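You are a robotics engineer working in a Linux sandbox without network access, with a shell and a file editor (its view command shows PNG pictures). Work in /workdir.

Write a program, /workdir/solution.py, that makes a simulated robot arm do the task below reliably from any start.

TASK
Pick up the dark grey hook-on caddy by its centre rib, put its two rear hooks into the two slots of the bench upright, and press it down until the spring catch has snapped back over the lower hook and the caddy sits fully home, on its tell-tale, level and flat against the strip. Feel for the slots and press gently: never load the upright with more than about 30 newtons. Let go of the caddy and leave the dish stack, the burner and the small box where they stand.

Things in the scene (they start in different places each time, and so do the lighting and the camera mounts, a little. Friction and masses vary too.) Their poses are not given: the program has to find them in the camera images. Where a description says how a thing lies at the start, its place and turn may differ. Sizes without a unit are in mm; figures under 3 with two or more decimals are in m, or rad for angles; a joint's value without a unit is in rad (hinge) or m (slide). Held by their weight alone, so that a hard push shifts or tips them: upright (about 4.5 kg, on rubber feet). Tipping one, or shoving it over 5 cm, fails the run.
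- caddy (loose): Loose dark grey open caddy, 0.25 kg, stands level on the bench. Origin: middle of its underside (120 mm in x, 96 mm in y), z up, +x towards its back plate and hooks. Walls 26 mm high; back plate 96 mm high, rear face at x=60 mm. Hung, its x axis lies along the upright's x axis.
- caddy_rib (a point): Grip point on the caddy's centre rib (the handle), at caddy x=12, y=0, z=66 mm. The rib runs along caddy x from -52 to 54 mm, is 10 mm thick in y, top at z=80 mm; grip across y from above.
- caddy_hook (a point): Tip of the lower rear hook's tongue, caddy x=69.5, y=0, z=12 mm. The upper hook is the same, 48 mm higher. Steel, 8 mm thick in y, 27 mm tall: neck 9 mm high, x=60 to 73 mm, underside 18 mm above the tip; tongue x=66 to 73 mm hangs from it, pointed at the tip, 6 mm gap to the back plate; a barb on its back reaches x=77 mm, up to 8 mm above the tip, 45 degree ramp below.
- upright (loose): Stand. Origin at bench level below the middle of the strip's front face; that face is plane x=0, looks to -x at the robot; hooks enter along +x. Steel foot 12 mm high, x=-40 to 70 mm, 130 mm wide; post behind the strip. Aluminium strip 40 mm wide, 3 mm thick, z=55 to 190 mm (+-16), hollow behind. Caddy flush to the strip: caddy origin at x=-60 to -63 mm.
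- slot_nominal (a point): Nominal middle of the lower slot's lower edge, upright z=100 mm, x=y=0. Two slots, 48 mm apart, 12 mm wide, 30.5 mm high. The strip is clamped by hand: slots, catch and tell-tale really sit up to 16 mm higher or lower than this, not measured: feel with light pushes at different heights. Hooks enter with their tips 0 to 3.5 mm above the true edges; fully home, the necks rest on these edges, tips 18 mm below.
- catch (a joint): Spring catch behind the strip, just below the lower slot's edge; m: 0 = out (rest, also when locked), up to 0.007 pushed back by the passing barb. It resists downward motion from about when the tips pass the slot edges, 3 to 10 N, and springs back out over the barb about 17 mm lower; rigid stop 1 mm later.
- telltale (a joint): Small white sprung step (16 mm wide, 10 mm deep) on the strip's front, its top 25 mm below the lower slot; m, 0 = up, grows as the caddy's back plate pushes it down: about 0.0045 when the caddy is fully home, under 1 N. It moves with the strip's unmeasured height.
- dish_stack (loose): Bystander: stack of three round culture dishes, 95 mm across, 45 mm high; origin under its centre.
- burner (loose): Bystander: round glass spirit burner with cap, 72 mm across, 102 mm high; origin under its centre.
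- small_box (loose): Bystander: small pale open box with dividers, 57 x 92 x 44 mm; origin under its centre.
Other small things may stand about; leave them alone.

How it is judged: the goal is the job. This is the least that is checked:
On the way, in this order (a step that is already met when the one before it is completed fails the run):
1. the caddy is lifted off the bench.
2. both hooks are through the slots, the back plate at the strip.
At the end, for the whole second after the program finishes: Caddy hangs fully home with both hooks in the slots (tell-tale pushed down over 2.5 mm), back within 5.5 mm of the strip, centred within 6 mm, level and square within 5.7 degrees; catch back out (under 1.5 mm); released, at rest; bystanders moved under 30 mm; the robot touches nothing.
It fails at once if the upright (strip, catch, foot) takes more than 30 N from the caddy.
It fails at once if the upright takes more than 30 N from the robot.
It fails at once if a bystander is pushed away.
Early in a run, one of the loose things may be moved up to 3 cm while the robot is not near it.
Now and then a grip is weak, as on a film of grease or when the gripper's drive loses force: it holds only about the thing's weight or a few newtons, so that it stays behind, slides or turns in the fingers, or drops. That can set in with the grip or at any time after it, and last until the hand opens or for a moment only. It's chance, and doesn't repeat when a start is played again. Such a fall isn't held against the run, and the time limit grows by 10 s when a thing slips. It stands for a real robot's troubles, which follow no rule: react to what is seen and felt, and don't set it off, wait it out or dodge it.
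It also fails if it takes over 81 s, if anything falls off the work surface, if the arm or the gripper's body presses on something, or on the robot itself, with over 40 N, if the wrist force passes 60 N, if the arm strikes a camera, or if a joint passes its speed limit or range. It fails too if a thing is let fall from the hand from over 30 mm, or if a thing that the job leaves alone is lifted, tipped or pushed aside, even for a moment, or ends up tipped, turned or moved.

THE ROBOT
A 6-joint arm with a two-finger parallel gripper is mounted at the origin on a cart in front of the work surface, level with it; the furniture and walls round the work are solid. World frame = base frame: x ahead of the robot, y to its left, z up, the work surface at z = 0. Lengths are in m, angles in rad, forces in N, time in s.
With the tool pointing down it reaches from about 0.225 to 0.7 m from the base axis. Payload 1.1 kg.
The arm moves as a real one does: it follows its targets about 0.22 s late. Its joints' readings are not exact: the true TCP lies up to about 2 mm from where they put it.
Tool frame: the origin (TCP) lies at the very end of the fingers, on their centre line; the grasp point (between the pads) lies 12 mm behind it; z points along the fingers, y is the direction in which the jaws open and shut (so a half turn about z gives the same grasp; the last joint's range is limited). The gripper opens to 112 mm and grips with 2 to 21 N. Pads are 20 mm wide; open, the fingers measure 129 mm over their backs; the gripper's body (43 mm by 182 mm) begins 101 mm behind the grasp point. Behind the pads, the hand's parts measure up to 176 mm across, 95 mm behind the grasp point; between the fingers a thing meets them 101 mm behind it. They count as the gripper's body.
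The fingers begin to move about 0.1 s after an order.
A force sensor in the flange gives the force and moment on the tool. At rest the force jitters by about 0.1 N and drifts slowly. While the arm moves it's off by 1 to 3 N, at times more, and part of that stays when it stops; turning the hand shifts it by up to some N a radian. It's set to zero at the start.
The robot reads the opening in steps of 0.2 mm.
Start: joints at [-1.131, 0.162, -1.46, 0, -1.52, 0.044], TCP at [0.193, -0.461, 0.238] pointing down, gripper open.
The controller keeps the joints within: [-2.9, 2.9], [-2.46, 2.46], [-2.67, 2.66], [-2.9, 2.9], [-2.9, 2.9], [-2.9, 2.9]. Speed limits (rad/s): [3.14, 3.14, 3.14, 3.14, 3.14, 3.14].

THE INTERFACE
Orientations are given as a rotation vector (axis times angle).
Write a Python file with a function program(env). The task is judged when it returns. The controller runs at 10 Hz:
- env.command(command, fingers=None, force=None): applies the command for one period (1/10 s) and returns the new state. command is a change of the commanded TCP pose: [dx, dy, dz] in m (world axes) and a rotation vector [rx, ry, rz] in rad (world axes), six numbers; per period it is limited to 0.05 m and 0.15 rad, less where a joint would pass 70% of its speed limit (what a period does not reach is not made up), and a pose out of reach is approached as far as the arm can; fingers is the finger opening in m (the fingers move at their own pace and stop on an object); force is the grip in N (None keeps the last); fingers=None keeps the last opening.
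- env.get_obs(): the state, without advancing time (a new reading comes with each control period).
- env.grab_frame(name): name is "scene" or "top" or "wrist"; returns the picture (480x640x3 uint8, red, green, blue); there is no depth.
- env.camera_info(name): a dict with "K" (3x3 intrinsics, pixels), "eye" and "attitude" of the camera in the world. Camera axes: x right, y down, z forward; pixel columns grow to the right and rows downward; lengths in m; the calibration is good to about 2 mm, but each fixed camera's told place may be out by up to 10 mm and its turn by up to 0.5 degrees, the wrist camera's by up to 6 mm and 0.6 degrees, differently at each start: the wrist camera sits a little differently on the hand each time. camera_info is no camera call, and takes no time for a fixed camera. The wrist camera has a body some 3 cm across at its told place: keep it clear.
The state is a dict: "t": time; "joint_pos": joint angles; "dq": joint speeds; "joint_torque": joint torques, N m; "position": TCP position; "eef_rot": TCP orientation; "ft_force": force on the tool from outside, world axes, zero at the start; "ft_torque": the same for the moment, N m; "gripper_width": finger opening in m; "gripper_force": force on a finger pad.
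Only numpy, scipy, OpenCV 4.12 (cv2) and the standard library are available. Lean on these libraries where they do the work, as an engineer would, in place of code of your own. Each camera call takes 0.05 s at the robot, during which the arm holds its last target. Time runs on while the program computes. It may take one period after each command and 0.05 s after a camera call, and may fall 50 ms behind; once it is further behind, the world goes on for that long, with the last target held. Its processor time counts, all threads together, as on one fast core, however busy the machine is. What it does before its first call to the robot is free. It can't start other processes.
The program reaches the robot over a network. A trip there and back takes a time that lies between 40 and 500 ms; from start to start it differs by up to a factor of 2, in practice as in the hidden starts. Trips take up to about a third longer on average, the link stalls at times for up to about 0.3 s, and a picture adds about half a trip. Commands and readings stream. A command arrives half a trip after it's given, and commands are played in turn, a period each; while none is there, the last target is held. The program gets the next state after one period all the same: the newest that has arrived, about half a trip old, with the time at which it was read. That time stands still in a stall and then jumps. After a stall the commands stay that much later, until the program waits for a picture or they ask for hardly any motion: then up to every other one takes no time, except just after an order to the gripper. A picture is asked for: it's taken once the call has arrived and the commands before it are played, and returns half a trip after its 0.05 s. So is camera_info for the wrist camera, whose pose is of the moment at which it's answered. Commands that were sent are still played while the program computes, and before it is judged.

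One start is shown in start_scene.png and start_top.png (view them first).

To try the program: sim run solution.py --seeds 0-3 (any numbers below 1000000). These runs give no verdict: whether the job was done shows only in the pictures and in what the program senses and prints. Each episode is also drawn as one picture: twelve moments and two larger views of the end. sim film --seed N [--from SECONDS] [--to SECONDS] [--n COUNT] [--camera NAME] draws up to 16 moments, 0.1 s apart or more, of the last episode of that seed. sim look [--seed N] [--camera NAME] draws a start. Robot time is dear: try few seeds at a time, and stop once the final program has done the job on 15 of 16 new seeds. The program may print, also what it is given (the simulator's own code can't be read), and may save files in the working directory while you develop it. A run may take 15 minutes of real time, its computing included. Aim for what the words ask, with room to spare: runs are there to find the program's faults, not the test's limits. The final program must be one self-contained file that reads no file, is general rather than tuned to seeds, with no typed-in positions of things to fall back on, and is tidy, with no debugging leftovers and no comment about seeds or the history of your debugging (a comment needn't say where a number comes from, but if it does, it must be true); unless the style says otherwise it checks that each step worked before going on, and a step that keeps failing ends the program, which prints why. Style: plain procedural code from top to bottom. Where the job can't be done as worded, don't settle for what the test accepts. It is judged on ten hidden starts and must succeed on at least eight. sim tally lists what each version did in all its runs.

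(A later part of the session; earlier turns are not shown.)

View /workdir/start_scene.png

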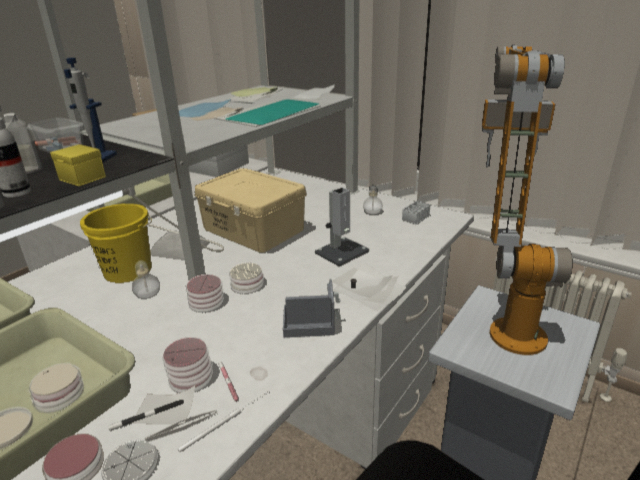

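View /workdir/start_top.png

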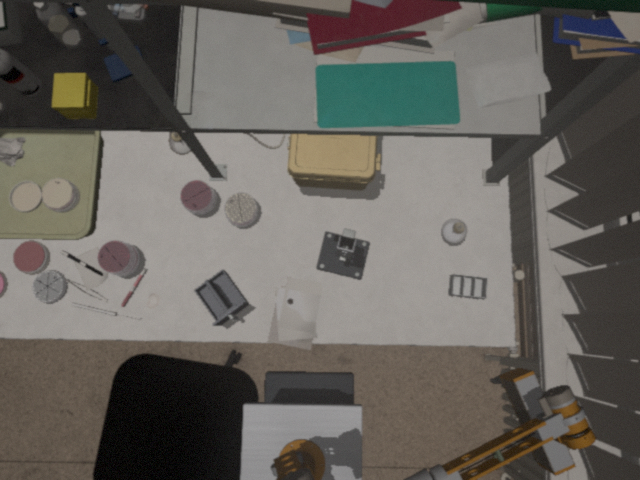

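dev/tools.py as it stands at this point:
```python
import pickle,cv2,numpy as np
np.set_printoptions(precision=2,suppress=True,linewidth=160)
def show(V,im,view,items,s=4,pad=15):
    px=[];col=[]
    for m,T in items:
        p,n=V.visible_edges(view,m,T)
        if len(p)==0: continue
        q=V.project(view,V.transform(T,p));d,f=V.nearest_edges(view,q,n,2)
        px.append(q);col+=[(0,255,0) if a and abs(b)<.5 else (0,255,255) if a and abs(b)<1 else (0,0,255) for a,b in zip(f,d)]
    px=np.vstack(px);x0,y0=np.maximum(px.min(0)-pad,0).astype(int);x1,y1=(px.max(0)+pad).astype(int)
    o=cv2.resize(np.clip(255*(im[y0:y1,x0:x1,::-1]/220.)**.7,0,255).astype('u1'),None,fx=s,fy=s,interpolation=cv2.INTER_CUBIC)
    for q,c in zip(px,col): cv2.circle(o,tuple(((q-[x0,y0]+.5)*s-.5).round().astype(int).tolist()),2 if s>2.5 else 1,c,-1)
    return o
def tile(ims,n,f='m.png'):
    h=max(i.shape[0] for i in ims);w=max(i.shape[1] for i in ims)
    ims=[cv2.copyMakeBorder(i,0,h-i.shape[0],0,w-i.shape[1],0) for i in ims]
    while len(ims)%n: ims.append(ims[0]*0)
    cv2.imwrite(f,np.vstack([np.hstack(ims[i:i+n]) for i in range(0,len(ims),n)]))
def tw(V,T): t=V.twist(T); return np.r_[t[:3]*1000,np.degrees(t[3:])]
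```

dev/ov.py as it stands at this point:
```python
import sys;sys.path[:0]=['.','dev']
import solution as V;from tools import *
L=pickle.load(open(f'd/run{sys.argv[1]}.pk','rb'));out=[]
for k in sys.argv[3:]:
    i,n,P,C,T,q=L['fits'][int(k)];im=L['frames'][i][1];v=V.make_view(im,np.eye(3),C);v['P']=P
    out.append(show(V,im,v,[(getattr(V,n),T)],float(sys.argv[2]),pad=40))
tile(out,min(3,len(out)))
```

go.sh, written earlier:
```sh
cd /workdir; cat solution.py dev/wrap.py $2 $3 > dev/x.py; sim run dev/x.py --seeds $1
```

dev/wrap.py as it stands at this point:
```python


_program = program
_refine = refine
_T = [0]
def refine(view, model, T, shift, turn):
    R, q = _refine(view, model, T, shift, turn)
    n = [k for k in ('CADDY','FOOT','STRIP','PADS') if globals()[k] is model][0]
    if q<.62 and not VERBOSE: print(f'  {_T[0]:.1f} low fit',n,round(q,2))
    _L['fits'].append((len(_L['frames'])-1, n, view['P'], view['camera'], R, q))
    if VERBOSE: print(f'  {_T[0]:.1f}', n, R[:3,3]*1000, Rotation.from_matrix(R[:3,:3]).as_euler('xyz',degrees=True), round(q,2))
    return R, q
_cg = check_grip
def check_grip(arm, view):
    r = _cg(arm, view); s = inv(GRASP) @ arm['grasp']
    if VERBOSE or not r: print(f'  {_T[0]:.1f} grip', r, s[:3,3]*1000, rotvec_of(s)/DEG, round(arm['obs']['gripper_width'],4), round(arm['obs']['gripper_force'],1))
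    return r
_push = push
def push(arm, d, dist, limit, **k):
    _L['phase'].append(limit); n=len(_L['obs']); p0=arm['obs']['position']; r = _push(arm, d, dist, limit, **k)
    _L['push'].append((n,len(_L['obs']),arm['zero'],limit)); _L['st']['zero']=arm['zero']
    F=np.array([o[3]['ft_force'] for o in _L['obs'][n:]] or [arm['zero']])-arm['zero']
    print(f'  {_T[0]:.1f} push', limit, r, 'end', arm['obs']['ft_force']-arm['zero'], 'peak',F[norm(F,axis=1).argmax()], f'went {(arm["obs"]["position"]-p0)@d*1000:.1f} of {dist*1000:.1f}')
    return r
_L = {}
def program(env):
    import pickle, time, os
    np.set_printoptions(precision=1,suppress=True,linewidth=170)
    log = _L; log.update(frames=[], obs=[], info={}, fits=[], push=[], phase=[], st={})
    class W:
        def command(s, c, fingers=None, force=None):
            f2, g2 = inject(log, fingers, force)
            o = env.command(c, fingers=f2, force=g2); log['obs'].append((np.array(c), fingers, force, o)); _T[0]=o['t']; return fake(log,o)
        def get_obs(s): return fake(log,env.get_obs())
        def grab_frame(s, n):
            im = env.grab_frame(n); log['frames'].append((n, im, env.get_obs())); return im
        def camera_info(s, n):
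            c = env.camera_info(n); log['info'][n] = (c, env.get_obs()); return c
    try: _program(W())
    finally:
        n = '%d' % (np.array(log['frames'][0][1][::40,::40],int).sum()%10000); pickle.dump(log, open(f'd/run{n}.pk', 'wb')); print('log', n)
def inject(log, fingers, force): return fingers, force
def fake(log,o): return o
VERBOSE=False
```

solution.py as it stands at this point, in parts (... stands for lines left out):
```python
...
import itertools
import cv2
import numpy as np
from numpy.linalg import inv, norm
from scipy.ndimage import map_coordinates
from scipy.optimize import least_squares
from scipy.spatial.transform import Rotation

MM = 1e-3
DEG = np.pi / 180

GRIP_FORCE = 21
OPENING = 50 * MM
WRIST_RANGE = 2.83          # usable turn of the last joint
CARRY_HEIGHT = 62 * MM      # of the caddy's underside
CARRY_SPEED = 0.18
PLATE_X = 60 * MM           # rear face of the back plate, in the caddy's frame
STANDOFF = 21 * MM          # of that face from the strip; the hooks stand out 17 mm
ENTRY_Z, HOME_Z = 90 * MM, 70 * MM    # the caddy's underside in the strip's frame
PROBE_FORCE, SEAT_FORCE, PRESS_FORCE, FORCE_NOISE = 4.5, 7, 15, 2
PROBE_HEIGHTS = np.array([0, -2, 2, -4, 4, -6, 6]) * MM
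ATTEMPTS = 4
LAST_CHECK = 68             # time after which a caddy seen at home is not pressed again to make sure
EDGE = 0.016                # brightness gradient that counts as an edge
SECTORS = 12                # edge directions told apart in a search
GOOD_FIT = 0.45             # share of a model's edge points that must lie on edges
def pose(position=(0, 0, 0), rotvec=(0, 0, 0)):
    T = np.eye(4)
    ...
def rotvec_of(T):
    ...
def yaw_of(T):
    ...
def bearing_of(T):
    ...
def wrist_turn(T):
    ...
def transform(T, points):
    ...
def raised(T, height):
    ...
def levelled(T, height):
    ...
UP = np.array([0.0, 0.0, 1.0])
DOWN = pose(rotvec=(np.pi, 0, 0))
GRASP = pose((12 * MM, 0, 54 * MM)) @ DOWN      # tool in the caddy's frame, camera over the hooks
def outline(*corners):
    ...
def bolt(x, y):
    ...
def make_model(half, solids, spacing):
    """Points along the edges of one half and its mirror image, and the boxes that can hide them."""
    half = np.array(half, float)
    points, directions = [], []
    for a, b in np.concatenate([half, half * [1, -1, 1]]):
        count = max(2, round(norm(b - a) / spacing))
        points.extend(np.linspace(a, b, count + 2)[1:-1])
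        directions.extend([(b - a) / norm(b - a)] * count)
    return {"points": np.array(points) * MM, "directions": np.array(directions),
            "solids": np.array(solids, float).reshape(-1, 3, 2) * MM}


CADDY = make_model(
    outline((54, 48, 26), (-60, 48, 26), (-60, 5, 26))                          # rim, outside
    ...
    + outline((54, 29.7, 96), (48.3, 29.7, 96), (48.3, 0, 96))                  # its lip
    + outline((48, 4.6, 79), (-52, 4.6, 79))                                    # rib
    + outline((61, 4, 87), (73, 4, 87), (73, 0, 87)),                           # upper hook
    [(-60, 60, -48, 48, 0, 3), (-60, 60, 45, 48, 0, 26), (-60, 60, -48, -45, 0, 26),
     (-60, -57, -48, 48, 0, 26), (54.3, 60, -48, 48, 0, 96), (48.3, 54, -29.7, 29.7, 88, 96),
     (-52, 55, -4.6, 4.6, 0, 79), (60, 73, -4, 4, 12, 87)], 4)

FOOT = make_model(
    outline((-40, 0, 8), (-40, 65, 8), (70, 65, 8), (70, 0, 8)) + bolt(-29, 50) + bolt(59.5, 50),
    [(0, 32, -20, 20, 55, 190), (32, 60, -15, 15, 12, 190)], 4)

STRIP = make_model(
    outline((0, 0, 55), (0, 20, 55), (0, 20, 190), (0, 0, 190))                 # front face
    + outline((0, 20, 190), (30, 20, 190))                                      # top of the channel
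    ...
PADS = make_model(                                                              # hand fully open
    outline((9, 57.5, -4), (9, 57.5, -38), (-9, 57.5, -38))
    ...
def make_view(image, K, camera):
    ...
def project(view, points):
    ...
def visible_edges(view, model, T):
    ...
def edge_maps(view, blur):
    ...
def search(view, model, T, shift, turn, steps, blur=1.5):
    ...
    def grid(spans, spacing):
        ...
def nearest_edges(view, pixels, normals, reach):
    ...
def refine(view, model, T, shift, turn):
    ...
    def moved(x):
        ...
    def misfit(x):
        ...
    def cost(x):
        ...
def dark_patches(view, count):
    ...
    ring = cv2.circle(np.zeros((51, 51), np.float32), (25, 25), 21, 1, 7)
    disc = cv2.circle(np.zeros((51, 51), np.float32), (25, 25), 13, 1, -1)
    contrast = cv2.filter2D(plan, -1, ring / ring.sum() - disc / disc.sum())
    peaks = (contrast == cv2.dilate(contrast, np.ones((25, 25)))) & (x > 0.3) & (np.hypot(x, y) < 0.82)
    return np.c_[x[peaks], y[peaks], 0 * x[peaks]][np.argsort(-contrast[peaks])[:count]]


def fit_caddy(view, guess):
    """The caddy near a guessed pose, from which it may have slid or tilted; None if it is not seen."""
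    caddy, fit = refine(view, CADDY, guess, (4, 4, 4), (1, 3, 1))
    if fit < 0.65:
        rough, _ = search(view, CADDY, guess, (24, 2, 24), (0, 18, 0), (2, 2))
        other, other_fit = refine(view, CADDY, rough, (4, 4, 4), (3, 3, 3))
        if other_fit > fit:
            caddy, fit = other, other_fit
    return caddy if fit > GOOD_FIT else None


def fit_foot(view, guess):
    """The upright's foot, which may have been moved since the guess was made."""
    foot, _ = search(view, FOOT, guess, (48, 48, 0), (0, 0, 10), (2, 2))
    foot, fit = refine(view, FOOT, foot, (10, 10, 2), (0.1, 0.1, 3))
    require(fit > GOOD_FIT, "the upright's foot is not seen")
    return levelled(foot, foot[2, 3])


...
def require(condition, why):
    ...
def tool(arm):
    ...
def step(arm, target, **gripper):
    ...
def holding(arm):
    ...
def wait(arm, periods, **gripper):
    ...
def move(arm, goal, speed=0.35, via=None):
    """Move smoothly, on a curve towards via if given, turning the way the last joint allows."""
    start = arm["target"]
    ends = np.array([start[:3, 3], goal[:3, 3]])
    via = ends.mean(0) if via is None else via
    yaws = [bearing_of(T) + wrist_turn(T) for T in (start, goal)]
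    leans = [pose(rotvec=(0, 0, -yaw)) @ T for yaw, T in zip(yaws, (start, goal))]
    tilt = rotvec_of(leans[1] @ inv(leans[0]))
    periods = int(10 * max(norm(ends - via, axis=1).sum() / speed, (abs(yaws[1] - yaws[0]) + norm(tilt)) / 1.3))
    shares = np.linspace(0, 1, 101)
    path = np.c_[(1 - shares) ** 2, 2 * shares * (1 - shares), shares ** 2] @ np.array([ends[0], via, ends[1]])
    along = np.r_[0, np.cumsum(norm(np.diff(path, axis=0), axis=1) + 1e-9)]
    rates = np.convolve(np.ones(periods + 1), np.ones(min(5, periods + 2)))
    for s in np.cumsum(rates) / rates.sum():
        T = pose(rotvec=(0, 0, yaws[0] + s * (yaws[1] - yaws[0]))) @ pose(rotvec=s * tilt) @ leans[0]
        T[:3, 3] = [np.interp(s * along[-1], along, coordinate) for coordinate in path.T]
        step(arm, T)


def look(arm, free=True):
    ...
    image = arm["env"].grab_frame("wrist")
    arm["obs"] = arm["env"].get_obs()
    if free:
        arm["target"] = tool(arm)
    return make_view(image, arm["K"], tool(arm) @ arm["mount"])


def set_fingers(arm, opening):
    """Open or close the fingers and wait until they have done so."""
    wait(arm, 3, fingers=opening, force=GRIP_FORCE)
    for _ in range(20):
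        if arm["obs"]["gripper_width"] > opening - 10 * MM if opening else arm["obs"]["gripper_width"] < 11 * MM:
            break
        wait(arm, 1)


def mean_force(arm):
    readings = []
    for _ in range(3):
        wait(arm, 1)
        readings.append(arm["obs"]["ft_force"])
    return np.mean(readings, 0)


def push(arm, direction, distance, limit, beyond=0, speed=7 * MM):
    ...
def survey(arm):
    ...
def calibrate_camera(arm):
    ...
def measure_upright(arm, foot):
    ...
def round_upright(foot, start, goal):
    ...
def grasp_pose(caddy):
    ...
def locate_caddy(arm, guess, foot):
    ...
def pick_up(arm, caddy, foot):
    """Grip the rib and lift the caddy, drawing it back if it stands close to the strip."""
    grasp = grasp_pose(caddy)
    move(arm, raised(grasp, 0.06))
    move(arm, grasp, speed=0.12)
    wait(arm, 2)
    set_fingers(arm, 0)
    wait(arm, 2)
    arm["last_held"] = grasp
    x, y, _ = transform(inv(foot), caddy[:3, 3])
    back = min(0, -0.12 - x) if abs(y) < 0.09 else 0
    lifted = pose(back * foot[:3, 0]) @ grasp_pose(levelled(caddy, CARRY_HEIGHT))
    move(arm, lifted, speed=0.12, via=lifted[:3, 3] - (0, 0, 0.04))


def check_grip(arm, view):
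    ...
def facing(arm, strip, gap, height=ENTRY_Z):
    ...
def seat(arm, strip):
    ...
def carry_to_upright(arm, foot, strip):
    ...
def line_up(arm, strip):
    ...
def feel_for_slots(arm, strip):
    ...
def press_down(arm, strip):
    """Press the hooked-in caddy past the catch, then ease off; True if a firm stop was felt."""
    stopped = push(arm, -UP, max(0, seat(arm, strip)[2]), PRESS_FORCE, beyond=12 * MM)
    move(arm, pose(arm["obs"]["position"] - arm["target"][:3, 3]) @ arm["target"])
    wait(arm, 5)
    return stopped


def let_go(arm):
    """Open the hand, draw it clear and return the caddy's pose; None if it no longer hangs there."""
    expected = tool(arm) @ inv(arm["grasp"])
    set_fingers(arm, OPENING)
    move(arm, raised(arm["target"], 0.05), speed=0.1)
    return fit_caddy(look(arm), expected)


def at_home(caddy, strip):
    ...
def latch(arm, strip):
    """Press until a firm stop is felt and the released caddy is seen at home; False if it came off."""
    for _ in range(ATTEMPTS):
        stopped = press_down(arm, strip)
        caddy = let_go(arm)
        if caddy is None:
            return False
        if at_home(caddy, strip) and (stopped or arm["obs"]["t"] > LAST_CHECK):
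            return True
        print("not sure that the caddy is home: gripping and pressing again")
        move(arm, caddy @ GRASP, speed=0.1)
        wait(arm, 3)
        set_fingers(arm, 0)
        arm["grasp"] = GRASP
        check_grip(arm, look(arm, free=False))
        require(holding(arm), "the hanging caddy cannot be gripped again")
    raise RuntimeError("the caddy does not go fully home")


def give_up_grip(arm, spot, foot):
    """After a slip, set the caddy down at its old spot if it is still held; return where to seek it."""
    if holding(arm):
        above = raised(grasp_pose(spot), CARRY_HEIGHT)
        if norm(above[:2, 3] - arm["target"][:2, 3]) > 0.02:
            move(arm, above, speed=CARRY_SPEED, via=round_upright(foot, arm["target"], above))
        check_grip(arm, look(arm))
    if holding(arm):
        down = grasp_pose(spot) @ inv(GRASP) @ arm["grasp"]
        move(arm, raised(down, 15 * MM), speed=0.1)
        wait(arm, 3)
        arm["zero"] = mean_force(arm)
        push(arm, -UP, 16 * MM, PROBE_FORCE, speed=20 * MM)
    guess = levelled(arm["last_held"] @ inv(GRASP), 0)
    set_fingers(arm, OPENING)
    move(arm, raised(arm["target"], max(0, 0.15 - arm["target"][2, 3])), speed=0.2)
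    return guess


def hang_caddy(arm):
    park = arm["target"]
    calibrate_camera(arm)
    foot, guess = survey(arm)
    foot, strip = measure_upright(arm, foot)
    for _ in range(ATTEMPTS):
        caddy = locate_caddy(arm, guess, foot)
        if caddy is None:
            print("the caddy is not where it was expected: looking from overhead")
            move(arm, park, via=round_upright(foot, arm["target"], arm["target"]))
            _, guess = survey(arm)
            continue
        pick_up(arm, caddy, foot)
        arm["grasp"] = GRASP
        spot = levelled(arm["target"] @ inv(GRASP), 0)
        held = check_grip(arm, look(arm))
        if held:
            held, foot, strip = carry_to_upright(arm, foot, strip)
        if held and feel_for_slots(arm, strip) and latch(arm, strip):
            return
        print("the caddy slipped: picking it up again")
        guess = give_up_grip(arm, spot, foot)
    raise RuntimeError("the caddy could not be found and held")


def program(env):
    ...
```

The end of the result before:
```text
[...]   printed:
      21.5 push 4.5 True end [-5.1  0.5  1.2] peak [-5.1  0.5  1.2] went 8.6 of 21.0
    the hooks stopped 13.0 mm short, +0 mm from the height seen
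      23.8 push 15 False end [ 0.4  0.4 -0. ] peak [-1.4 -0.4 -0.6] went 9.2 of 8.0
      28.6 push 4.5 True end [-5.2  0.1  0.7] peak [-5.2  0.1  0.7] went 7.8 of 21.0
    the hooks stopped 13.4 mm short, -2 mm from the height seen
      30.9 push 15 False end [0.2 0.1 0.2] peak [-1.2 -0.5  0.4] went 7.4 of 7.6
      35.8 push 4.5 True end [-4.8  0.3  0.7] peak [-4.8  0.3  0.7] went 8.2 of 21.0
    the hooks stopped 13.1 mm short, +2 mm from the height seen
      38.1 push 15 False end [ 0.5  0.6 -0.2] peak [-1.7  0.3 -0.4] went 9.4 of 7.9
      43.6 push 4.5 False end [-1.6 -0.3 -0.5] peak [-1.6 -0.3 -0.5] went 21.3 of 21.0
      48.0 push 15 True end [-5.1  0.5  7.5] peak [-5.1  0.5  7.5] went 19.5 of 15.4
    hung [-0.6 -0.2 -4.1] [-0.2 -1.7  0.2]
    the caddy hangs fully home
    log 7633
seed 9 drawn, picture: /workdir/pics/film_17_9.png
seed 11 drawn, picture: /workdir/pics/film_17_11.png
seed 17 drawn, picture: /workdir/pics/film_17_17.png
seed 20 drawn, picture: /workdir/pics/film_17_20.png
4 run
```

```bash
cd /workdir; cat > dev/t9.py <<'E'
import sys,time;sys.path[:0]=['.','dev']
import solution as V;from solution import *;from tools import *
def mv(im,P,C,gam):
    v=make_view(im,np.eye(3),C);v['P']=P
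    g=((im.astype('f4')/255)**gam)@np.float32([.3,.59,.11]);g=cv2.GaussianBlur(g/np.percentile(g,85),(0,0),.7)
    k=1/np.maximum(cv2.GaussianBlur(g,(0,0),12),.05)**(1-1/gam)/gam**.5
    v['gx']=cv2.Sobel(g,5,1,0,scale=1/8)*k;v['gy']=cv2.Sobel(g,5,0,1,scale=1/8)*k;return v
if __name__=='__main__':
  for gam in (1,2.2):
    print('gamma',gam)
    for r in '3386 2332 7274 4286 9397 6818 3414 1349 6648 9416 1573 7633'.split():
        L=pickle.load(open(f'd/run{r}.pk','rb'));S=[f for f in L['fits'] if f[1]=='STRIP'];Cd=[f for f in L['fits'] if f[1]=='CADDY']
        Fo=[f for f in L['fits'] if f[1]=='FOOT']
        vw=lambda f:mv(L['frames'][f[0]][1],f[2],f[3],gam)
        h=refine(vw(Cd[-1]),CADDY,Cd[-1][4],(4,4,4),(1,3,1));hz=transform(h[0],(.06,0,0))[2]*1000-70
        res=[refine(vw(f),STRIP,T,(2,2,3),(.5,.5,.5)) for f,T in((S[0],S[0][4]),(Fo[-1],S[-1][4]),(S[-1],S[-1][4]))]
        print(r,hz-np.array([T[2,3]*1000 for T,q in res]),np.array([q for T,q in res]+[h[1]]),'tilt',rotvec_of(res[2][0]@inv(res[0][0]))/DEG)
E
python3 dev/t9.py; python3 - <<'E'
import pickle
for r in (1573,7633):
  L=pickle.load(open(f'/workdir/d/run{r}.pk','rb'));print([(k,f[0],f[1],round(f[5],2)) for k,f in enumerate(L['fits'])])
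E
python3 dev/ov.py 7633 4 7; cp m.png m2.png;  python3 dev/ov.py 1573 3 12 13 14
```

View /workdir/m.png

View /workdir/m2.png

```text
gamma 1
3386 [-2.25 -2.48 -2.48] [0.76 0.89 0.89 0.79] tilt [ 0.19  0.26 -0.02]
2332 [-1.51 -2.15 -2.15] [0.82 0.91 0.91 0.74] tilt [ 0.19 -0.16 -0.03]
7274 [-1.67 -2.3  -2.3 ] [0.78 0.86 0.86 0.7 ] tilt [ 0.03 -0.09 -0.14]
4286 [-1.6  -2.01 -2.01] [0.8  0.87 0.87 0.68] tilt [ 0.19 -0.14  0.45]
9397 [-2.68 -1.79 -1.79] [0.76 0.63 0.63 0.61] tilt [ 0.3  -0.17 -0.06]
6818 [-0.57 -1.84 -1.84] [0.79 0.86 0.86 0.76] tilt [ 0.07 -0.3   0.01]
3414 [-1.14 -1.1  -3.37] [0.83 0.86 0.79 0.69] tilt [ 0.2 -0.1 -0.1]
1349 [-2.14 -2.13 -3.12] [0.62 0.72 0.83 0.72] tilt [ 0.09 -0.02 -0.01]
6648 [-1.08 -3.95 -3.24] [0.82 0.92 0.89 0.63] tilt [ 0.1  -0.21  0.19]
9416 [-2.23 -1.71 -3.78] [0.83 0.82 0.83 0.66] tilt [ 0.01 -0.16  0.34]
1573 [-0.95 -2.16 -2.48] [0.77 0.81 0.88 0.64] tilt [-0.07 -0.16 -0.03]
7633 [-2.24 -3.24 -4.12] [0.78 0.75 0.85 0.63] tilt [ 0.18 -0.12  0.08]
gamma 2.2
3386 [-2.1 -1.8 -1.8] [0.75 0.9  0.9  0.77] tilt [ 0.08  0.2  -0.24]
2332 [-1.53 -1.19 -1.19] [0.83 0.89 0.89 0.67] tilt [ 0.17  0.07 -0.21]
7274 [-1.44 -1.86 -1.86] [0.8  0.85 0.85 0.67] tilt [-0.01 -0.01 -0.18]
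4286 [-0.98 -0.85 -0.85] [0.82 0.86 0.86 0.61] tilt [ 0.18 -0.01  0.39]
9397 [-2.71 -0.49 -0.49] [0.8  0.66 0.66 0.54] tilt [ 0.11  0.06 -0.19]
6818 [-1.09 -1.43 -1.43] [0.77 0.84 0.84 0.7 ] tilt [ 0.05 -0.09 -0.01]
3414 [-1.09  2.03 -2.95] [0.86 0.86 0.79 0.69] tilt [ 0.14  0.14 -0.15]
1349 [-1.55 -0.04 -2.28] [0.65 0.74 0.83 0.68] tilt [ 0.06 -0.02  0.  ]
6648 [-1.21 -0.31 -2.46] [0.83 0.92 0.86 0.61] tilt [ 0.08 -0.03  0.22]
9416 [-2.26 -1.56 -3.22] [0.86 0.88 0.86 0.56] tilt [ 0.01 -0.    0.3 ]
1573 [-1.32 -1.39 -2.13] [0.77 0.81 0.88 0.52] tilt [-0.03 -0.05  0.06]
7633 [-1.85 -0.88 -3.63] [0.78 0.78 0.83 0.65] tilt [ 0.21 -0.02  0.1 ]
[(0, 0, 'PADS', np.float64(0.91)), (1, 2, 'FOOT', np.float64(0.91)), (2, 2, 'STRIP', np.float64(0.77)), (3, 3, 'CADDY', np.float64(0.77)), (4, 4, 'CADDY', np.float64(0.74)), (5, 5, 'CADDY', np.float64(0.74)), (6, 5, 'FOOT', np.float64(0.98)), (7, 6, 'STRIP', np.float64(0.88)), (8, 6, 'CADDY', np.float64(0.73)), (9, 7, 'CADDY', np.float64(0.76)), (10, 8, 'CADDY', np.float64(0.72)), (11, 9, 'CADDY', np.float64(0.41)), (12, 9, 'CADDY', np.float64(0.51)), (13, 10, 'CADDY', np.float64(0.44)), (14, 10, 'CADDY', np.float64(0.63)), (15, 11, 'CADDY', np.float64(0.39)), (16, 11, 'CADDY', np.float64(0.66)), (17, 12, 'CADDY', np.float64(0.69)), (18, 13, 'CADDY', np.float64(0.64)), (19, 13, 'CADDY', np.float64(0.64))]
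[(0, 0, 'PADS', np.float64(0.88)), (1, 2, 'FOOT', np.float64(0.78)), (2, 2, 'STRIP', np.float64(0.76)), (3, 3, 'CADDY', np.float64(0.88)), (4, 4, 'CADDY', np.float64(0.82)), (5, 5, 'CADDY', np.float64(0.83)), (6, 5, 'FOOT', np.float64(0.97)), (7, 6, 'STRIP', np.float64(0.84)), (8, 6, 'CADDY', np.float64(0.81)), (9, 7, 'CADDY', np.float64(0.78)), (10, 8, 'CADDY', np.float64(0.79)), (11, 9, 'CADDY', np.float64(0.79)), (12, 10, 'CADDY', np.float64(0.8)), (13, 11, 'CADDY', np.float64(0.78)), (14, 12, 'CADDY', np.float64(0.8)), (15, 13, 'CADDY', np.float64(0.78)), (16, 14, 'CADDY', np.float64(0.79)), (17, 15, 'CADDY', np.float64(0.78)), (18, 16, 'CADDY', np.float64(0.8)), (19, 17, 'CADDY', np.float64(0.78)), (20, 18, 'CADDY', np.float64(0.71)), (21, 19, 'CADDY', np.float64(0.64)), (22, 19, 'CADDY', np.float64(0.64))]
```

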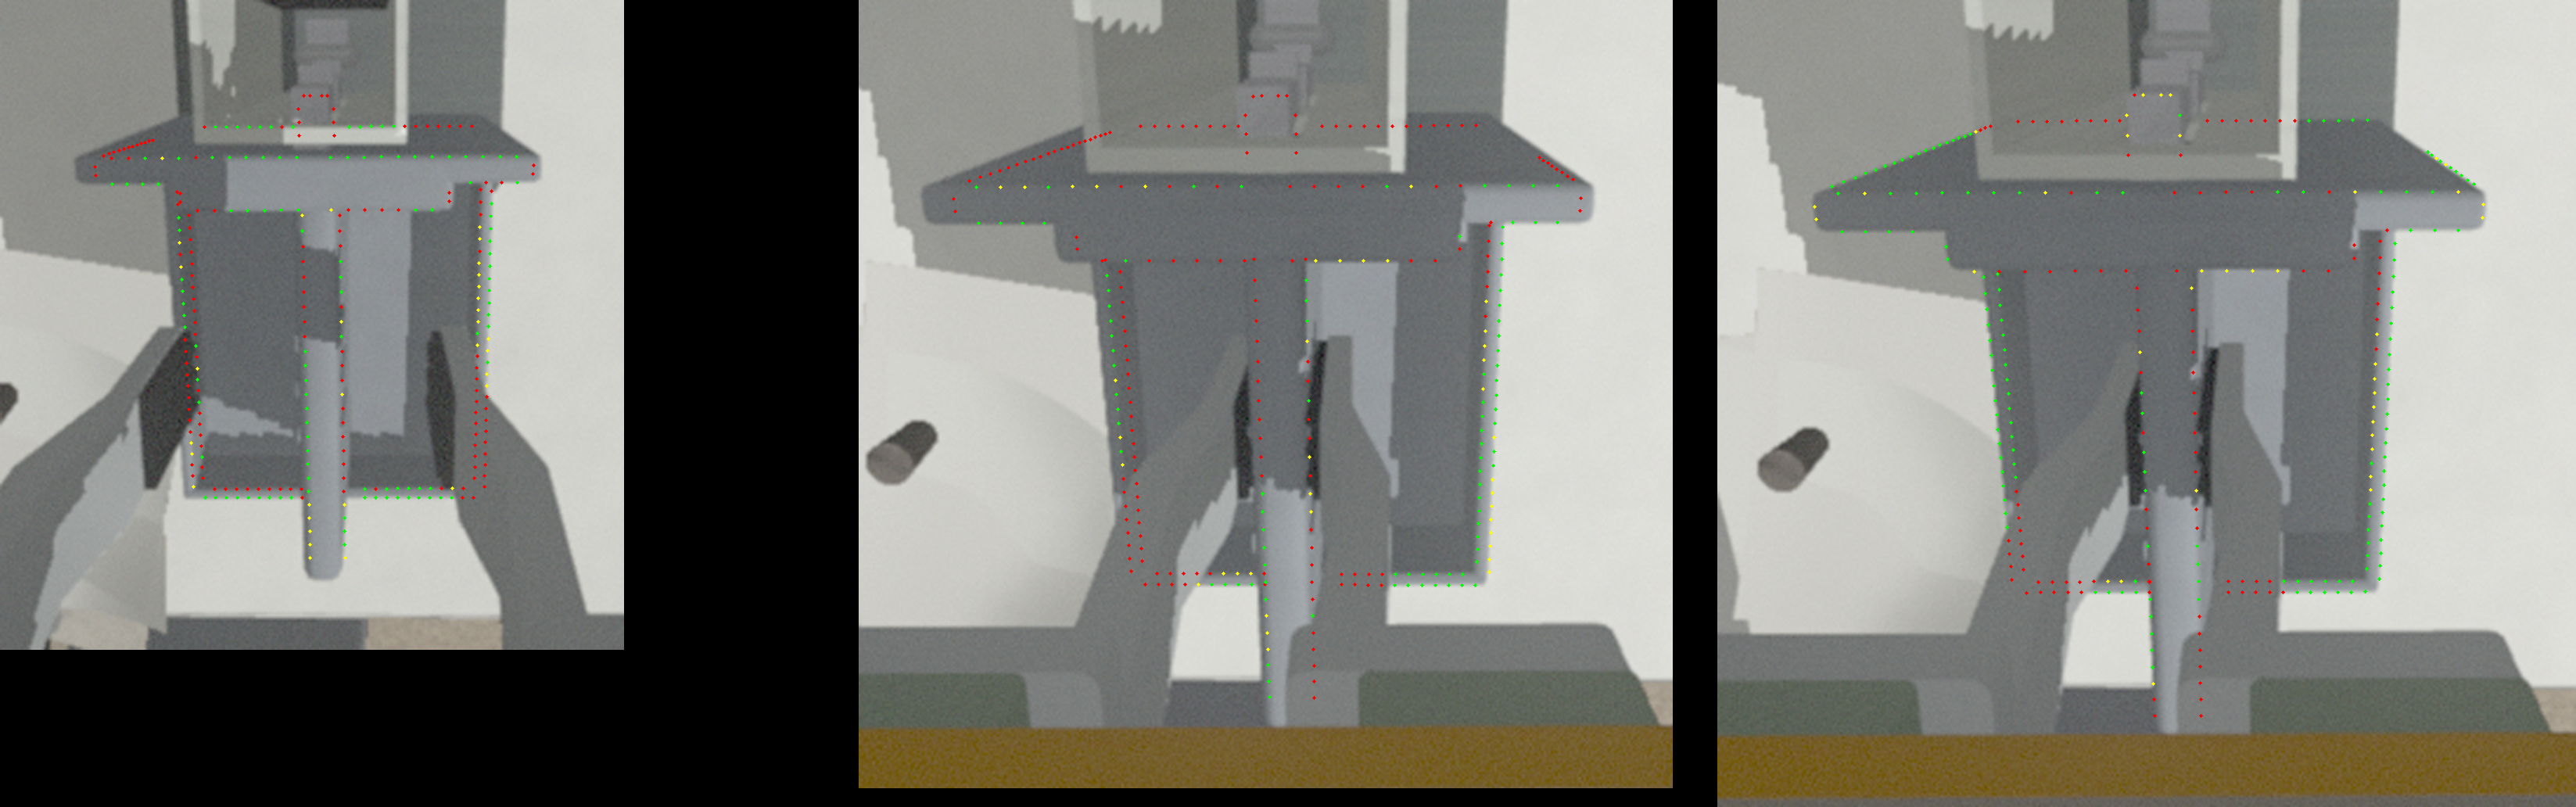

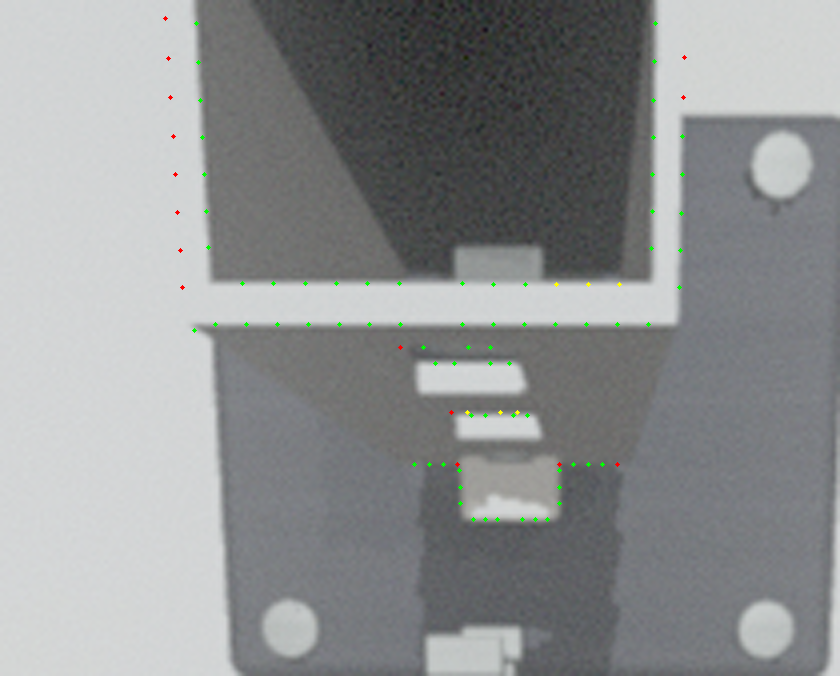

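```bash
cd /workdir; python3 - <<'E'
s=open('solution.py').read()
s=s.replace("17.7","18").replace("count = max(2, round","count = max(3, round")
s=s.replace('''FOOT = make_model(''','''HUNG_CADDY = dict(CADDY, solids=np.r_[CADDY["solids"], [[(0.061, 0.092), (-0.02, 0.02), (0, 0.11)]]])  # behind the strip

FOOT = make_model(''',1)
a=s.index("def fit_caddy");b=s.index("def fit_foot")
s=s[:a]+'''def fit_caddy(view, guess, model=CADDY):
    """The caddy near a guessed pose, from which it may have slid or tilted; None if it is not seen."""
    caddy, fit = refine(view, model, guess, (4, 4, 4), (1, 3, 1))
    if fit < 0.7:
        rough, _ = search(view, model, guess, (21, 0, 24), (0, 18, 0), (3, 3), 3)
        rough, _ = search(view, model, rough, (4, 2, 6), (0, 3, 0), (1, 1))
        other, other_fit = refine(view, model, rough, (4, 4, 4), (3, 3, 3))
        if other_fit > fit:
            caddy, fit = other, other_fit
    return caddy if fit > GOOD_FIT else None


def fit_hung_caddy(view, strip):
    """The caddy anywhere between entry and home on the strip; None if it does not hang there."""
    halfway = strip @ pose((-PLATE_X - 1 * MM, 0, (ENTRY_Z + HOME_Z) / 2 - 3 * MM))
    rough, _ = search(view, HUNG_CADDY, halfway, (4, 2, 14), (0, 4, 0), (1, 1))
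    caddy, fit = refine(view, HUNG_CADDY, rough, (2, 2, 4), (1, 1, 1))
    return caddy if fit > GOOD_FIT else None


'''+s[b:]
s=s.replace("def fit_caddy(view, guess, model=CADDY)","def fit_caddy(view, guess)").replace("refine(view, model, guess, (4, 4, 4)","refine(view, CADDY, guess, (4, 4, 4)").replace("search(view, model, guess, (21","search(view, CADDY, guess, (21").replace("search(view, model, rough, (4, 2, 6)","search(view, CADDY, rough, (4, 2, 6)").replace("refine(view, model, rough, (4, 4, 4)","refine(view, CADDY, rough, (4, 4, 4)")
s=s.replace('''def let_go(arm):''','''def let_go(arm, strip):''').replace('''    expected = tool(arm) @ inv(arm["grasp"])
''','').replace("return fit_caddy(look(arm), expected)","return fit_hung_caddy(look(arm), strip)").replace("caddy = let_go(arm)","caddy = let_go(arm, strip)")
open('solution.py','w').write(s)
w=open('dev/wrap.py').read().replace("('CADDY','FOOT'","('CADDY','HUNG_CADDY','FOOT'");open('dev/wrap.py','w').write(w)
E
cat > dev/t9.py <<'E'
import sys,time;sys.path[:0]=['.','dev']
import solution as V;from solution import *;from tools import *
_r=V.refine
def rf(*a):
    o=_r(*a);V.q=o[1];return o
V.refine=rf
def mv(im,P,C): v=make_view(im,np.eye(3),C);v['P']=P;return v
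A=[]
for r in '3386 2332 7274 4286 9397 6818 3414 1349 6648 9416 1573 7633'.split():
    L=pickle.load(open(f'd/run{r}.pk','rb'));S=[f for f in L['fits'] if f[1]=='STRIP'];Cd=[f for f in L['fits'] if f[1]=='CADDY']
    vw=lambda f:mv(L['frames'][f[0]][1],f[2],f[3])
    t=time.process_time();h=fit_hung_caddy(vw(Cd[-1]),S[-1][4]);q=V.q;t=time.process_time()-t;hz=transform(h,(.06,0,0))[2]*1000-70
    o=refine(vw(S[0]),STRIP,S[0][4],(5,5,10),(.1,.1,1))[0];g=S[-1][4].copy();g[2,3]=o[2,3]
    res=[o]+[refine(vw(S[-1]),STRIP,g,(2,2,z),(.5,.5,.5))[0] for z in (3,.5,.25)]
    a=hz-np.array([T[2,3]*1000 for T in res]);A.append(a)
    print(r,a,round(q,2),tw(type('x',(),{'twist':staticmethod(lambda T:np.r_[T[:3,3],rotvec_of(T)])}),inv(res[1])@h),round(t,2))
    if r=='1573':
        for k in (11,15):
            h=fit_hung_caddy(vw(L['fits'][k]),S[-1][4]);print('   stuck',transform(inv(res[1])@h,(.06,0,0))*1000,V.q)
        f=L['fits'][14];g=L['fits'][13][4];h=fit_caddy(vw(f),g);print('   inhand',transform(inv(res[1])@h,(.06,0,0))*1000,V.q)
A=np.array(A);print(A[6:].mean(0),A[6:].std(0),A.mean(0),A.std(0))
E
python3 dev/t9.py
```

```text
3386 [-1.28 -2.16 -1.68 -1.43] 0.75 [-60.34  -0.09  65.71  -0.25  -2.03   0.17] 0.24
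2332 [-1.67 -2.49 -2.25 -1.97] 0.74 [-61.14   1.98  65.67  -0.45  -1.74   0.  ] 0.19
7274 [-1.13 -2.13 -1.83 -1.43] 0.74 [-61.67   2.66  66.01  -0.25  -1.78  -0.47] 0.18
4286 [-1.29 -1.87 -1.66 -1.45] 0.76 [-61.17   1.15  66.23  -0.35  -1.82   0.05] 0.18
9397 [-2.44 -1.9  -2.4  -2.43] 0.63 [-61.44   0.11  66.1   -0.29  -1.91  -0.15] 0.18
6818 [-0.09 -1.84 -0.97 -0.39] 0.74 [-60.91   0.05  66.27  -0.35  -1.8    0.18] 0.19
3414 [-0.71 -1.83 -1.51 -1.1 ] 0.73 [-61.21  -0.21  66.21  -0.26  -1.88   0.04] 0.18
1349 [-1.82 -2.47 -2.22 -1.99] 0.76 [-61.31  -0.81  65.71  -0.22  -1.73   0.13] 0.18
6648 [-0.54 -2.66 -1.65 -1.05] 0.67 [-61.05  -0.25  65.45  -0.2   -1.81  -0.08] 0.21
9416 [-1.59 -2.23 -2.01 -1.81] 0.74 [-61.25  -1.    65.96  -0.57  -1.73   0.27] 0.19
1573 [-0.64 -1.88 -1.58 -1.17] 0.65 [-60.93   0.05  66.04  -0.2   -1.98  -0.24] 0.21
   stuck [-2.81  0.16 81.14] 0.6447876447876448
   stuck [-2.8  -0.6  81.27] 0.6870229007633588
   inhand [-2.75 -0.62 81.13] 0.6390728476821192
7633 [-1.28 -2.38 -2.09 -1.7 ] 0.68 [-60.69  -0.44  65.68  -0.16  -1.86   0.16] 0.18
[-1.1  -2.24 -1.84 -1.47] [0.49 0.3  0.27 0.37] [-1.21 -2.16 -1.82 -1.49] [0.61 0.28 0.38 0.52]
```

```bash
cd /workdir; echo "KIND='weak';WHEN='grip';DELAY=0" > dev/m3.py; sh dev/go.sh 8 dev/inj.py dev/m3.py
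echo "KIND='weak';WHEN='near';DELAY=12" > dev/m4.py; sh dev/go.sh 10 dev/inj.py dev/m4.py
echo "WRIST_RANGE=2.53;VERBOSE=True" > dev/m5.py; sh dev/go.sh 0 dev/m5.py
```

```text
seed 8: ran (38.77 s, 1.57 s of it while the program computed)
  peaks (forces smoothed over 0.04 s; joint_speed as a share of its limit): {'wrist_N': 8.59, 'joint_speed': 0.25}
  printed:
    INJECT weak 7.575 [469.3 183.8  54. ]
      9.3 grip False [ 0.6  0.4 -1.6] [ 0.4 -0.1  0. ] 0.01 2.0
    the caddy slipped: picking it up again
      9.9 grip False [ 0.6  0.4 -1.6] [ 0.4 -0.1  0. ] 0.01 2.0
      13.2 push 4.5 False end [ 0.3  0.1 -0.3] peak [ 0.  -1.1  0.3] went 16.2 of 16.0
      29.6 push 4.5 True end [-4.5 -0.5  0.6] peak [-4.5 -0.5  0.6] went 20.0 of 21.0
      34.5 push 15 True end [-4.7  0.3  8.5] peak [-4.7  0.3  8.5] went 21.9 of 19.4
    hung [-1.3 -0.6 -2.4] [-0.3 -1.8  0.2]
    the caddy hangs fully home
    log 1460
seed 8 drawn, picture: /workdir/pics/film_18_8.png
1 run
seed 10: ran (36.19 s, 1.28 s of it while the program computed)
  peaks (forces smoothed over 0.04 s; joint_speed as a share of its limit): {'wrist_N': 6.78, 'joint_speed': 0.25}
  printed:
    INJECT weak 18.1583 [542.5 -95.6 146.8]
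      20.8 push 4.5 False end [-2.   0.3  1.3] peak [-2.2  0.4  2.2] went 21.4 of 21.0
      21.5 low fit CADDY 0.41
      21.5 grip False [ 3.4  0.6 -9.7] [-0.1 -1.8 -0. ] 0.01 2.0
      24.1 push 15 True end [ 0.9 -0.4  7.2] peak [ 0.9 -0.4  7.2] went 13.4 of 12.9
    hung [-0.8  0.1 11.4] [-0.1 -2.7  0. ]
    not sure that the caddy is home: gripping and pressing again
      31.9 push 15 True end [0.4 0.1 7.8] peak [-2.6  0.2  8.2] went 13.1 of 11.4
    hung [-0.9  1.1 -1.7] [-0.2 -1.9  0.1]
    the caddy hangs fully home
    log 96
seed 10 drawn, picture: /workdir/pics/film_19_10.png
1 run
seed 0: ran (32.37 s, 1.11 s of it while the program computed)
  peaks (forces smoothed over 0.04 s; joint_speed as a share of its limit): {'wrist_N': 7.27, 'joint_speed': 0.88}
  printed:
      0.0 PADS [-2.6  1.5 -2.4] [ 0.  -0.  -0.2] 0.92
      2.7 FOOT [ 611.7 -236.3    0.5] [  0.   -0.  -16.2] 0.84
      2.7 STRIP [ 611.  -236.5   10.3] [  0.2   0.1 -16.3] 0.82
      7.1 CADDY [493.4 354.5  -1.3] [   0.5   -0.  -160.9] 0.81
      11.3 CADDY [496.  349.8  60.5] [   0.4    0.4 -179.1] 0.79
      11.3 grip True [ 1.7  0.5 -1.5] [-0.3  0.5 -0.1] 0.0098 21.0
      15.4 CADDY [ 490.5 -200.8   62.4] [ -0.    0.1 -16.2] 0.75
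      15.4 grip True [ 1.7  0.5 -1.4] [-0.3  0.5 -0. ] 0.0098 21.0
      15.4 FOOT [ 611.2 -236.9    0.8] [  0.    0.  -16.5] 0.98
      17.1 STRIP [ 611.  -236.8   11.2] [  0.4  -0.  -16.4] 0.83
      17.1 CADDY [ 510.8 -207.7  100.2] [ -0.1  -0.  -16.5] 0.77
      17.1 grip True [ 1.7  0.4 -1.3] [-0.3  0.5 -0.1] 0.0098 21.0
      18.6 CADDY [ 533.1 -214.2  101. ] [  0.4  -0.  -16.4] 0.73
      18.6 grip True [ 1.7  0.5 -1.6] [-0.3  0.5 -0.1] 0.0098 21.0
      23.2 push 4.5 False end [-2.8  1.1 -0.2] peak [-2.8  1.1 -0.2] went 20.8 of 21.0
      23.9 CADDY [ 552.6 -220.2  100.6] [  0.3   0.1 -16.4] 0.67
      23.9 CADDY [ 552.7 -220.2  100.6] [  0.3   0.1 -16.4] 0.67
      23.9 grip True [ 2.2  0.5 -1.7] [-0.3  0.7 -0.1] 0.0098 21.0
      27.9 push 15 True end [-0.5  0.   9.1] peak [-0.5  0.   9.1] went 19.5 of 19.4
      30.8 HUNG_CADDY [ 552.2 -219.5   76.6] [  0.2  -1.9 -16.6] 0.66
    hung [-1.2  0.2 -2.6] [-0.2 -1.9 -0.1]
    the caddy hangs fully home
    log 2332
seed 0 drawn, picture: /workdir/pics/film_20_0.png
1 run
```

```bash
cd /workdir; python3 - <<'E'
import pickle,numpy as np,glob
np.set_printoptions(precision=2,suppress=True,linewidth=150)
for f in glob.glob('d/run*.pk'):
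    L=pickle.load(open(f,'rb'));O=[o[3] for o in L['obs']];dq=np.array([o['dq'] for o in O]);q=np.array([o['joint_pos'] for o in O]);i=np.abs(dq).max(1).argmax()
    print(f,round(O[i]['t'],1),dq[i],'min|q5|',np.abs(q[:,4]).min().round(2),'max|q|',np.abs(q).max(0))
L=pickle.load(open('d/run2332.pk','rb'))
for c,_,_,o in L['obs']:
    if 3<o['t']<6.8: print(round(o['t'],2),c[3:],o['dq'])
E
```

```text
d/run18.pk 2.2 [ 0.87 -0.28 -0.42 -0.12  0.51  0.27] min|q5| 0.75 max|q| [1.13 0.51 2.11 0.22 1.52 0.91]
d/run1349.pk 4.5 [ 0.08  0.13  0.24  0.45 -0.38 -1.01] min|q5| 0.73 max|q| [1.13 0.5  1.99 0.17 1.52 0.98]
d/run96.pk 1.8 [ 0.77 -0.32 -0.45 -0.06  0.47  0.14] min|q5| 0.73 max|q| [1.13 0.37 2.01 0.1  1.52 0.27]
d/run4286.pk 3.9 [ 0.79  0.2   0.16 -0.73 -0.46  1.96] min|q5| 0.78 max|q| [1.13 0.37 2.13 0.33 1.52 2.87]
d/run9397.pk 4.3 [ 0.72 -0.07 -0.09 -0.9  -0.25  2.13] min|q5| 0.82 max|q| [1.13 0.51 1.88 0.37 1.52 2.87]
d/run3414.pk 11.8 [-0.29 -0.13 -0.14  0.    0.    0.97] min|q5| 0.81 max|q| [1.13 0.28 2.11 0.34 1.52 2.19]
d/run6648.pk 4.0 [ 0.71 -0.18 -0.13 -0.57 -0.4   1.34] min|q5| 0.8 max|q| [1.13 0.67 1.84 0.27 1.52 0.92]
d/run9416.pk 3.9 [-0.17  0.16  0.2   0.63 -0.29 -1.43] min|q5| 0.82 max|q| [1.13 0.45 2.26 0.31 1.52 2.65]
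d/run7633.pk 2.5 [ 0.24  0.07 -0.09  0.49  0.27 -0.84] min|q5| 0.93 max|q| [1.13 0.55 1.95 0.44 1.52 1.9 ]
d/run3386.pk 2.1 [ 0.86 -0.27 -0.41 -0.13  0.51  0.27] min|q5| 0.75 max|q| [1.13 0.52 2.11 0.22 1.52 0.91]
d/run7274.pk 4.6 [ 0.72 -0.12 -0.12 -0.91 -0.16  2.06] min|q5| 0.85 max|q| [1.13 0.44 1.98 0.42 1.52 2.4 ]
d/run1460.pk 1.8 [ 0.79 -0.41 -0.49  0.03  0.41 -0.09] min|q5| 0.77 max|q| [1.13 0.36 2.04 0.17 1.52 0.33]
d/run2332.pk 3.8 [ 0.06  0.03  0.12  0.42 -0.4  -1.1 ] min|q5| 0.73 max|q| [1.13 0.51 1.92 0.33 1.52 2.5 ]
d/run1573.pk 2.1 [ 0.56 -0.51 -0.62  0.04  0.46 -0.25] min|q5| 0.83 max|q| [1.13 0.28 2.1  0.28 1.52 1.3 ]
d/run6818.pk 4.7 [-0.07  0.18  0.23  0.57 -0.26 -1.27] min|q5| 0.81 max|q| [1.13 0.44 2.23 0.21 1.52 1.68]
3.11 [0. 0. 0.] [-0.  0.  0.  0.  0.  0.]
3.21 [0.   0.   0.02] [-0.    0.    0.    0.01  0.   -0.01]
3.31 [0.   0.01 0.04] [-0.01 -0.    0.    0.07 -0.03 -0.13]
3.41 [0.   0.01 0.07] [-0.02 -0.    0.    0.18 -0.09 -0.32]
3.51 [0.   0.01 0.09] [-0.03 -0.    0.    0.29 -0.16 -0.62]
3.61 [0.   0.02 0.11] [ 0.02 -0.    0.05  0.38 -0.25 -0.83]
3.72 [-0.    0.02  0.11] [ 0.01 -0.    0.09  0.43 -0.35 -1.04]
3.81 [-0.    0.02  0.11] [ 0.06  0.03  0.12  0.42 -0.4  -1.1 ]
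3.91 [-0.01  0.02  0.11] [ 0.09  0.07  0.14  0.35 -0.44 -1.07]
4.02 [-0.01  0.02  0.11] [ 0.13  0.1   0.16  0.27 -0.45 -1.01]
4.11 [-0.01  0.01  0.11] [ 0.16  0.11  0.17  0.2  -0.43 -0.95]
4.21 [-0.01  0.01  0.11] [ 0.2   0.13  0.18  0.03 -0.42 -0.84]
4.32 [-0.01  0.01  0.11] [ 0.24  0.15  0.2   0.07 -0.4  -0.81]
4.41 [-0.01  0.01  0.11] [ 0.28  0.16  0.21  0.02 -0.39 -0.77]
4.51 [-0.01  0.01  0.11] [ 0.31  0.17  0.21  0.   -0.37 -0.73]
4.61 [-0.02  0.01  0.11] [ 0.34  0.18  0.22 -0.05 -0.35 -0.69]
4.71 [-0.02  0.01  0.11] [ 0.37  0.18  0.22 -0.08 -0.32 -0.67]
4.82 [-0.02  0.    0.11] [ 0.39  0.19  0.23 -0.11 -0.3  -0.63]
4.91 [-0.02  0.    0.11] [ 0.41  0.19  0.22 -0.13 -0.28 -0.62]
5.01 [-0.02  0.    0.11] [ 0.43  0.19  0.23 -0.14 -0.25 -0.61]
5.11 [-0.02 -0.    0.11] [ 0.44  0.19  0.23 -0.16 -0.23 -0.6 ]
5.21 [-0.02 -0.    0.11] [ 0.45  0.19  0.22 -0.17 -0.21 -0.59]
5.31 [-0.02 -0.    0.11] [ 0.45  0.19  0.22 -0.17 -0.16 -0.59]
5.41 [-0.02 -0.01  0.11] [ 0.46  0.19  0.23 -0.12 -0.1  -0.58]
5.51 [-0.01 -0.01  0.11] [ 0.46  0.18  0.21 -0.19 -0.14 -0.61]
5.61 [-0.01 -0.01  0.11] [ 0.45  0.18  0.21 -0.19 -0.12 -0.6 ]
5.71 [-0.01 -0.01  0.11] [ 0.45  0.17  0.21 -0.19 -0.09 -0.61]
5.81 [-0.01 -0.01  0.11] [ 0.44  0.17  0.2  -0.19 -0.07 -0.62]
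5.91 [-0.01 -0.01  0.11] [ 0.44  0.17  0.19 -0.19 -0.05 -0.63]
6.01 [-0.01 -0.01  0.11] [ 0.43  0.16  0.19 -0.19 -0.02 -0.65]
6.11 [-0.01 -0.02  0.11] [ 0.41  0.16  0.18 -0.18 -0.   -0.67]
6.21 [-0.   -0.02  0.11] [ 0.4   0.15  0.17 -0.17  0.02 -0.68]
6.31 [-0.   -0.01  0.09] [ 0.38  0.15  0.16 -0.16  0.05 -0.7 ]
6.41 [-0.   -0.01  0.07] [ 0.37  0.13  0.14 -0.14  0.06 -0.66]
6.51 [-0.   -0.01  0.04] [ 0.29  0.11  0.11 -0.09  0.07 -0.57]
6.61 [-0.   -0.    0.02] [ 0.21  0.09  0.08 -0.07  0.07 -0.46]
6.71 [ 0. -0. -0.] [ 0.14  0.06  0.05 -0.05  0.06 -0.32]
```

```bash
cd /workdir; python3 - <<'E'
import pickle,numpy as np,glob
np.set_printoptions(precision=2,suppress=True,linewidth=150)
L=pickle.load(open('d/run2332.pk','rb'))
for c,f,_,o in L['obs']:
    if 8.6<o['t']<10.4: print(round(o['t'],2),f,round(o['gripper_width'],4),o['joint_pos'][5].round(3),o['dq'],o['ft_torque'])
E
python3 - <<'E'
s=open('/workdir/solution.py').read()
s=s.replace('''    periods = int(10 * max(norm(ends - via, axis=1).sum() / speed, (abs(yaws[1] - yaws[0]) + norm(tilt)) / 1.3))
''','''    turn = max(abs(yaws[1] - yaws[0]), abs(wrist_turn(goal) - wrist_turn(start))) + norm(tilt)
    periods = int(10 * max(norm(ends - via, axis=1).sum() / speed, turn / TURN_SPEED))
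''').replace("WRIST_RANGE = 2.83 ","TURN_SPEED = 1.25\nWRIST_RANGE = 2.82 ")
a=s.index("def set_fingers");b=s.index("def mean_force")
s=s[:a]+'''def open_hand(arm):
    wait(arm, 3, fingers=OPENING)
    for _ in range(20):
        if arm["obs"]["gripper_width"] > OPENING - 10 * MM:
            return
        wait(arm, 1)
    raise RuntimeError("the hand does not open")


def close_hand(arm):
    """Close slowly over the last part, so that the jaws square the rib up without a jolt."""
    wait(arm, 2, fingers=22 * MM, force=GRIP_FORCE)
    for opening in np.arange(20, 7, -1.5) * MM:
        wait(arm, 1, fingers=opening)
    wait(arm, 3, fingers=0)
    arm["grasp"] = GRASP


'''+s[b:]
s=s.replace("set_fingers(arm, OPENING)","open_hand(arm)")
s=s.replace('''    set_fingers(arm, 0)
    wait(arm, 2)
''','''    close_hand(arm)
''').replace('''        set_fingers(arm, 0)
        arm["grasp"] = GRASP
''','''        close_hand(arm)
''').replace('''        arm["grasp"] = GRASP
        spot''','''        spot''')
open('/workdir/solution.py','w').write(s)
E
sed -i 's/;VERBOSE=True//' dev/m5.py; sh dev/go.sh 0 dev/m5.py
```

```text
8.62 None 0.0501 -2.494 [-0.    0.08 -0.11  0.    0.18  0.  ] [-0.37 -0.16  0.07]
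8.72 None 0.0501 -2.494 [-0.    0.07 -0.09  0.    0.15 -0.  ] [-0.36 -0.17  0.07]
8.82 None 0.0501 -2.494 [-0.    0.05 -0.07  0.    0.12  0.  ] [-0.34 -0.15  0.06]
8.92 None 0.0501 -2.494 [ 0.    0.04 -0.05 -0.    0.08  0.  ] [-0.36 -0.16  0.08]
9.02 None 0.0501 -2.494 [ 0.    0.02 -0.02 -0.    0.05 -0.  ] [-0.37 -0.14  0.06]
9.12 0 0.0501 -2.494 [-0.    0.01 -0.01  0.    0.02 -0.  ] [-0.37 -0.15  0.07]
9.22 0 0.0479 -2.494 [-0.    0.   -0.   -0.    0.01  0.  ] [-0.37 -0.15  0.07]
9.32 0 0.0355 -2.494 [-0.  0. -0. -0.  0.  0.] [-0.36 -0.16  0.07]
9.42 None 0.0235 -2.494 [ 0.  0. -0. -0.  0.  0.] [-0.36 -0.15  0.07]
9.45 None 0.0189 -2.494 [ 0.02  0.01  0.02 -0.03  0.02  0.08] [-0.09 -0.11  0.07]
9.62 None 0.0098 -2.49 [-0.01 -0.01 -0.02  0.01  0.02 -0.02] [-0.3  -0.11  0.07]
9.72 None 0.0098 -2.491 [-0.    0.01  0.   -0.   -0.   -0.  ] [-0.29 -0.06  0.07]
9.82 None 0.0098 -2.496 [-0.    0.    0.    0.    0.01  0.01] [-0.3  -0.07  0.09]
9.92 None 0.0098 -2.496 [-0.    0.    0.    0.    0.02 -0.  ] [-0.37 -0.01  0.1 ]
10.02 None 0.0098 -2.496 [-0. -0.  0.  0. -0. -0.] [-0.35 -0.01  0.1 ]
10.12 None 0.0098 -2.496 [-0.    0.    0.    0.   -0.    0.01] [-0.28 -0.1   0.1 ]
10.22 None 0.0098 -2.494 [-0.   -0.01  0.01 -0.01 -0.11  0.09] [-0.3  -0.25  0.07]
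10.32 None 0.0098 -2.49 [-0.01 -0.06  0.08  0.01 -0.2   0.  ] [-0.36 -0.16  0.08]
seed 0: ran (33.67 s, 1.17 s of it while the program computed)
  peaks (forces smoothed over 0.04 s; joint_speed as a share of its limit): {'wrist_N': 8.1, 'joint_speed': 0.34}
  printed:
      23.9 push 4.5 False end [-3.9  0.9 -1.8] peak [-3.9  0.9 -1.8] went 20.6 of 21.0
      29.3 push 15 True end [-2.1  0.4  8.6] peak [-2.1  0.4  8.6] went 22.4 of 19.3
    hung [-1.2  0.1 -2.6] [-0.2 -1.8  0.1]
    the caddy hangs fully home
    log 2332
seed 0 drawn, picture: /workdir/pics/film_21_0.png
1 run
```

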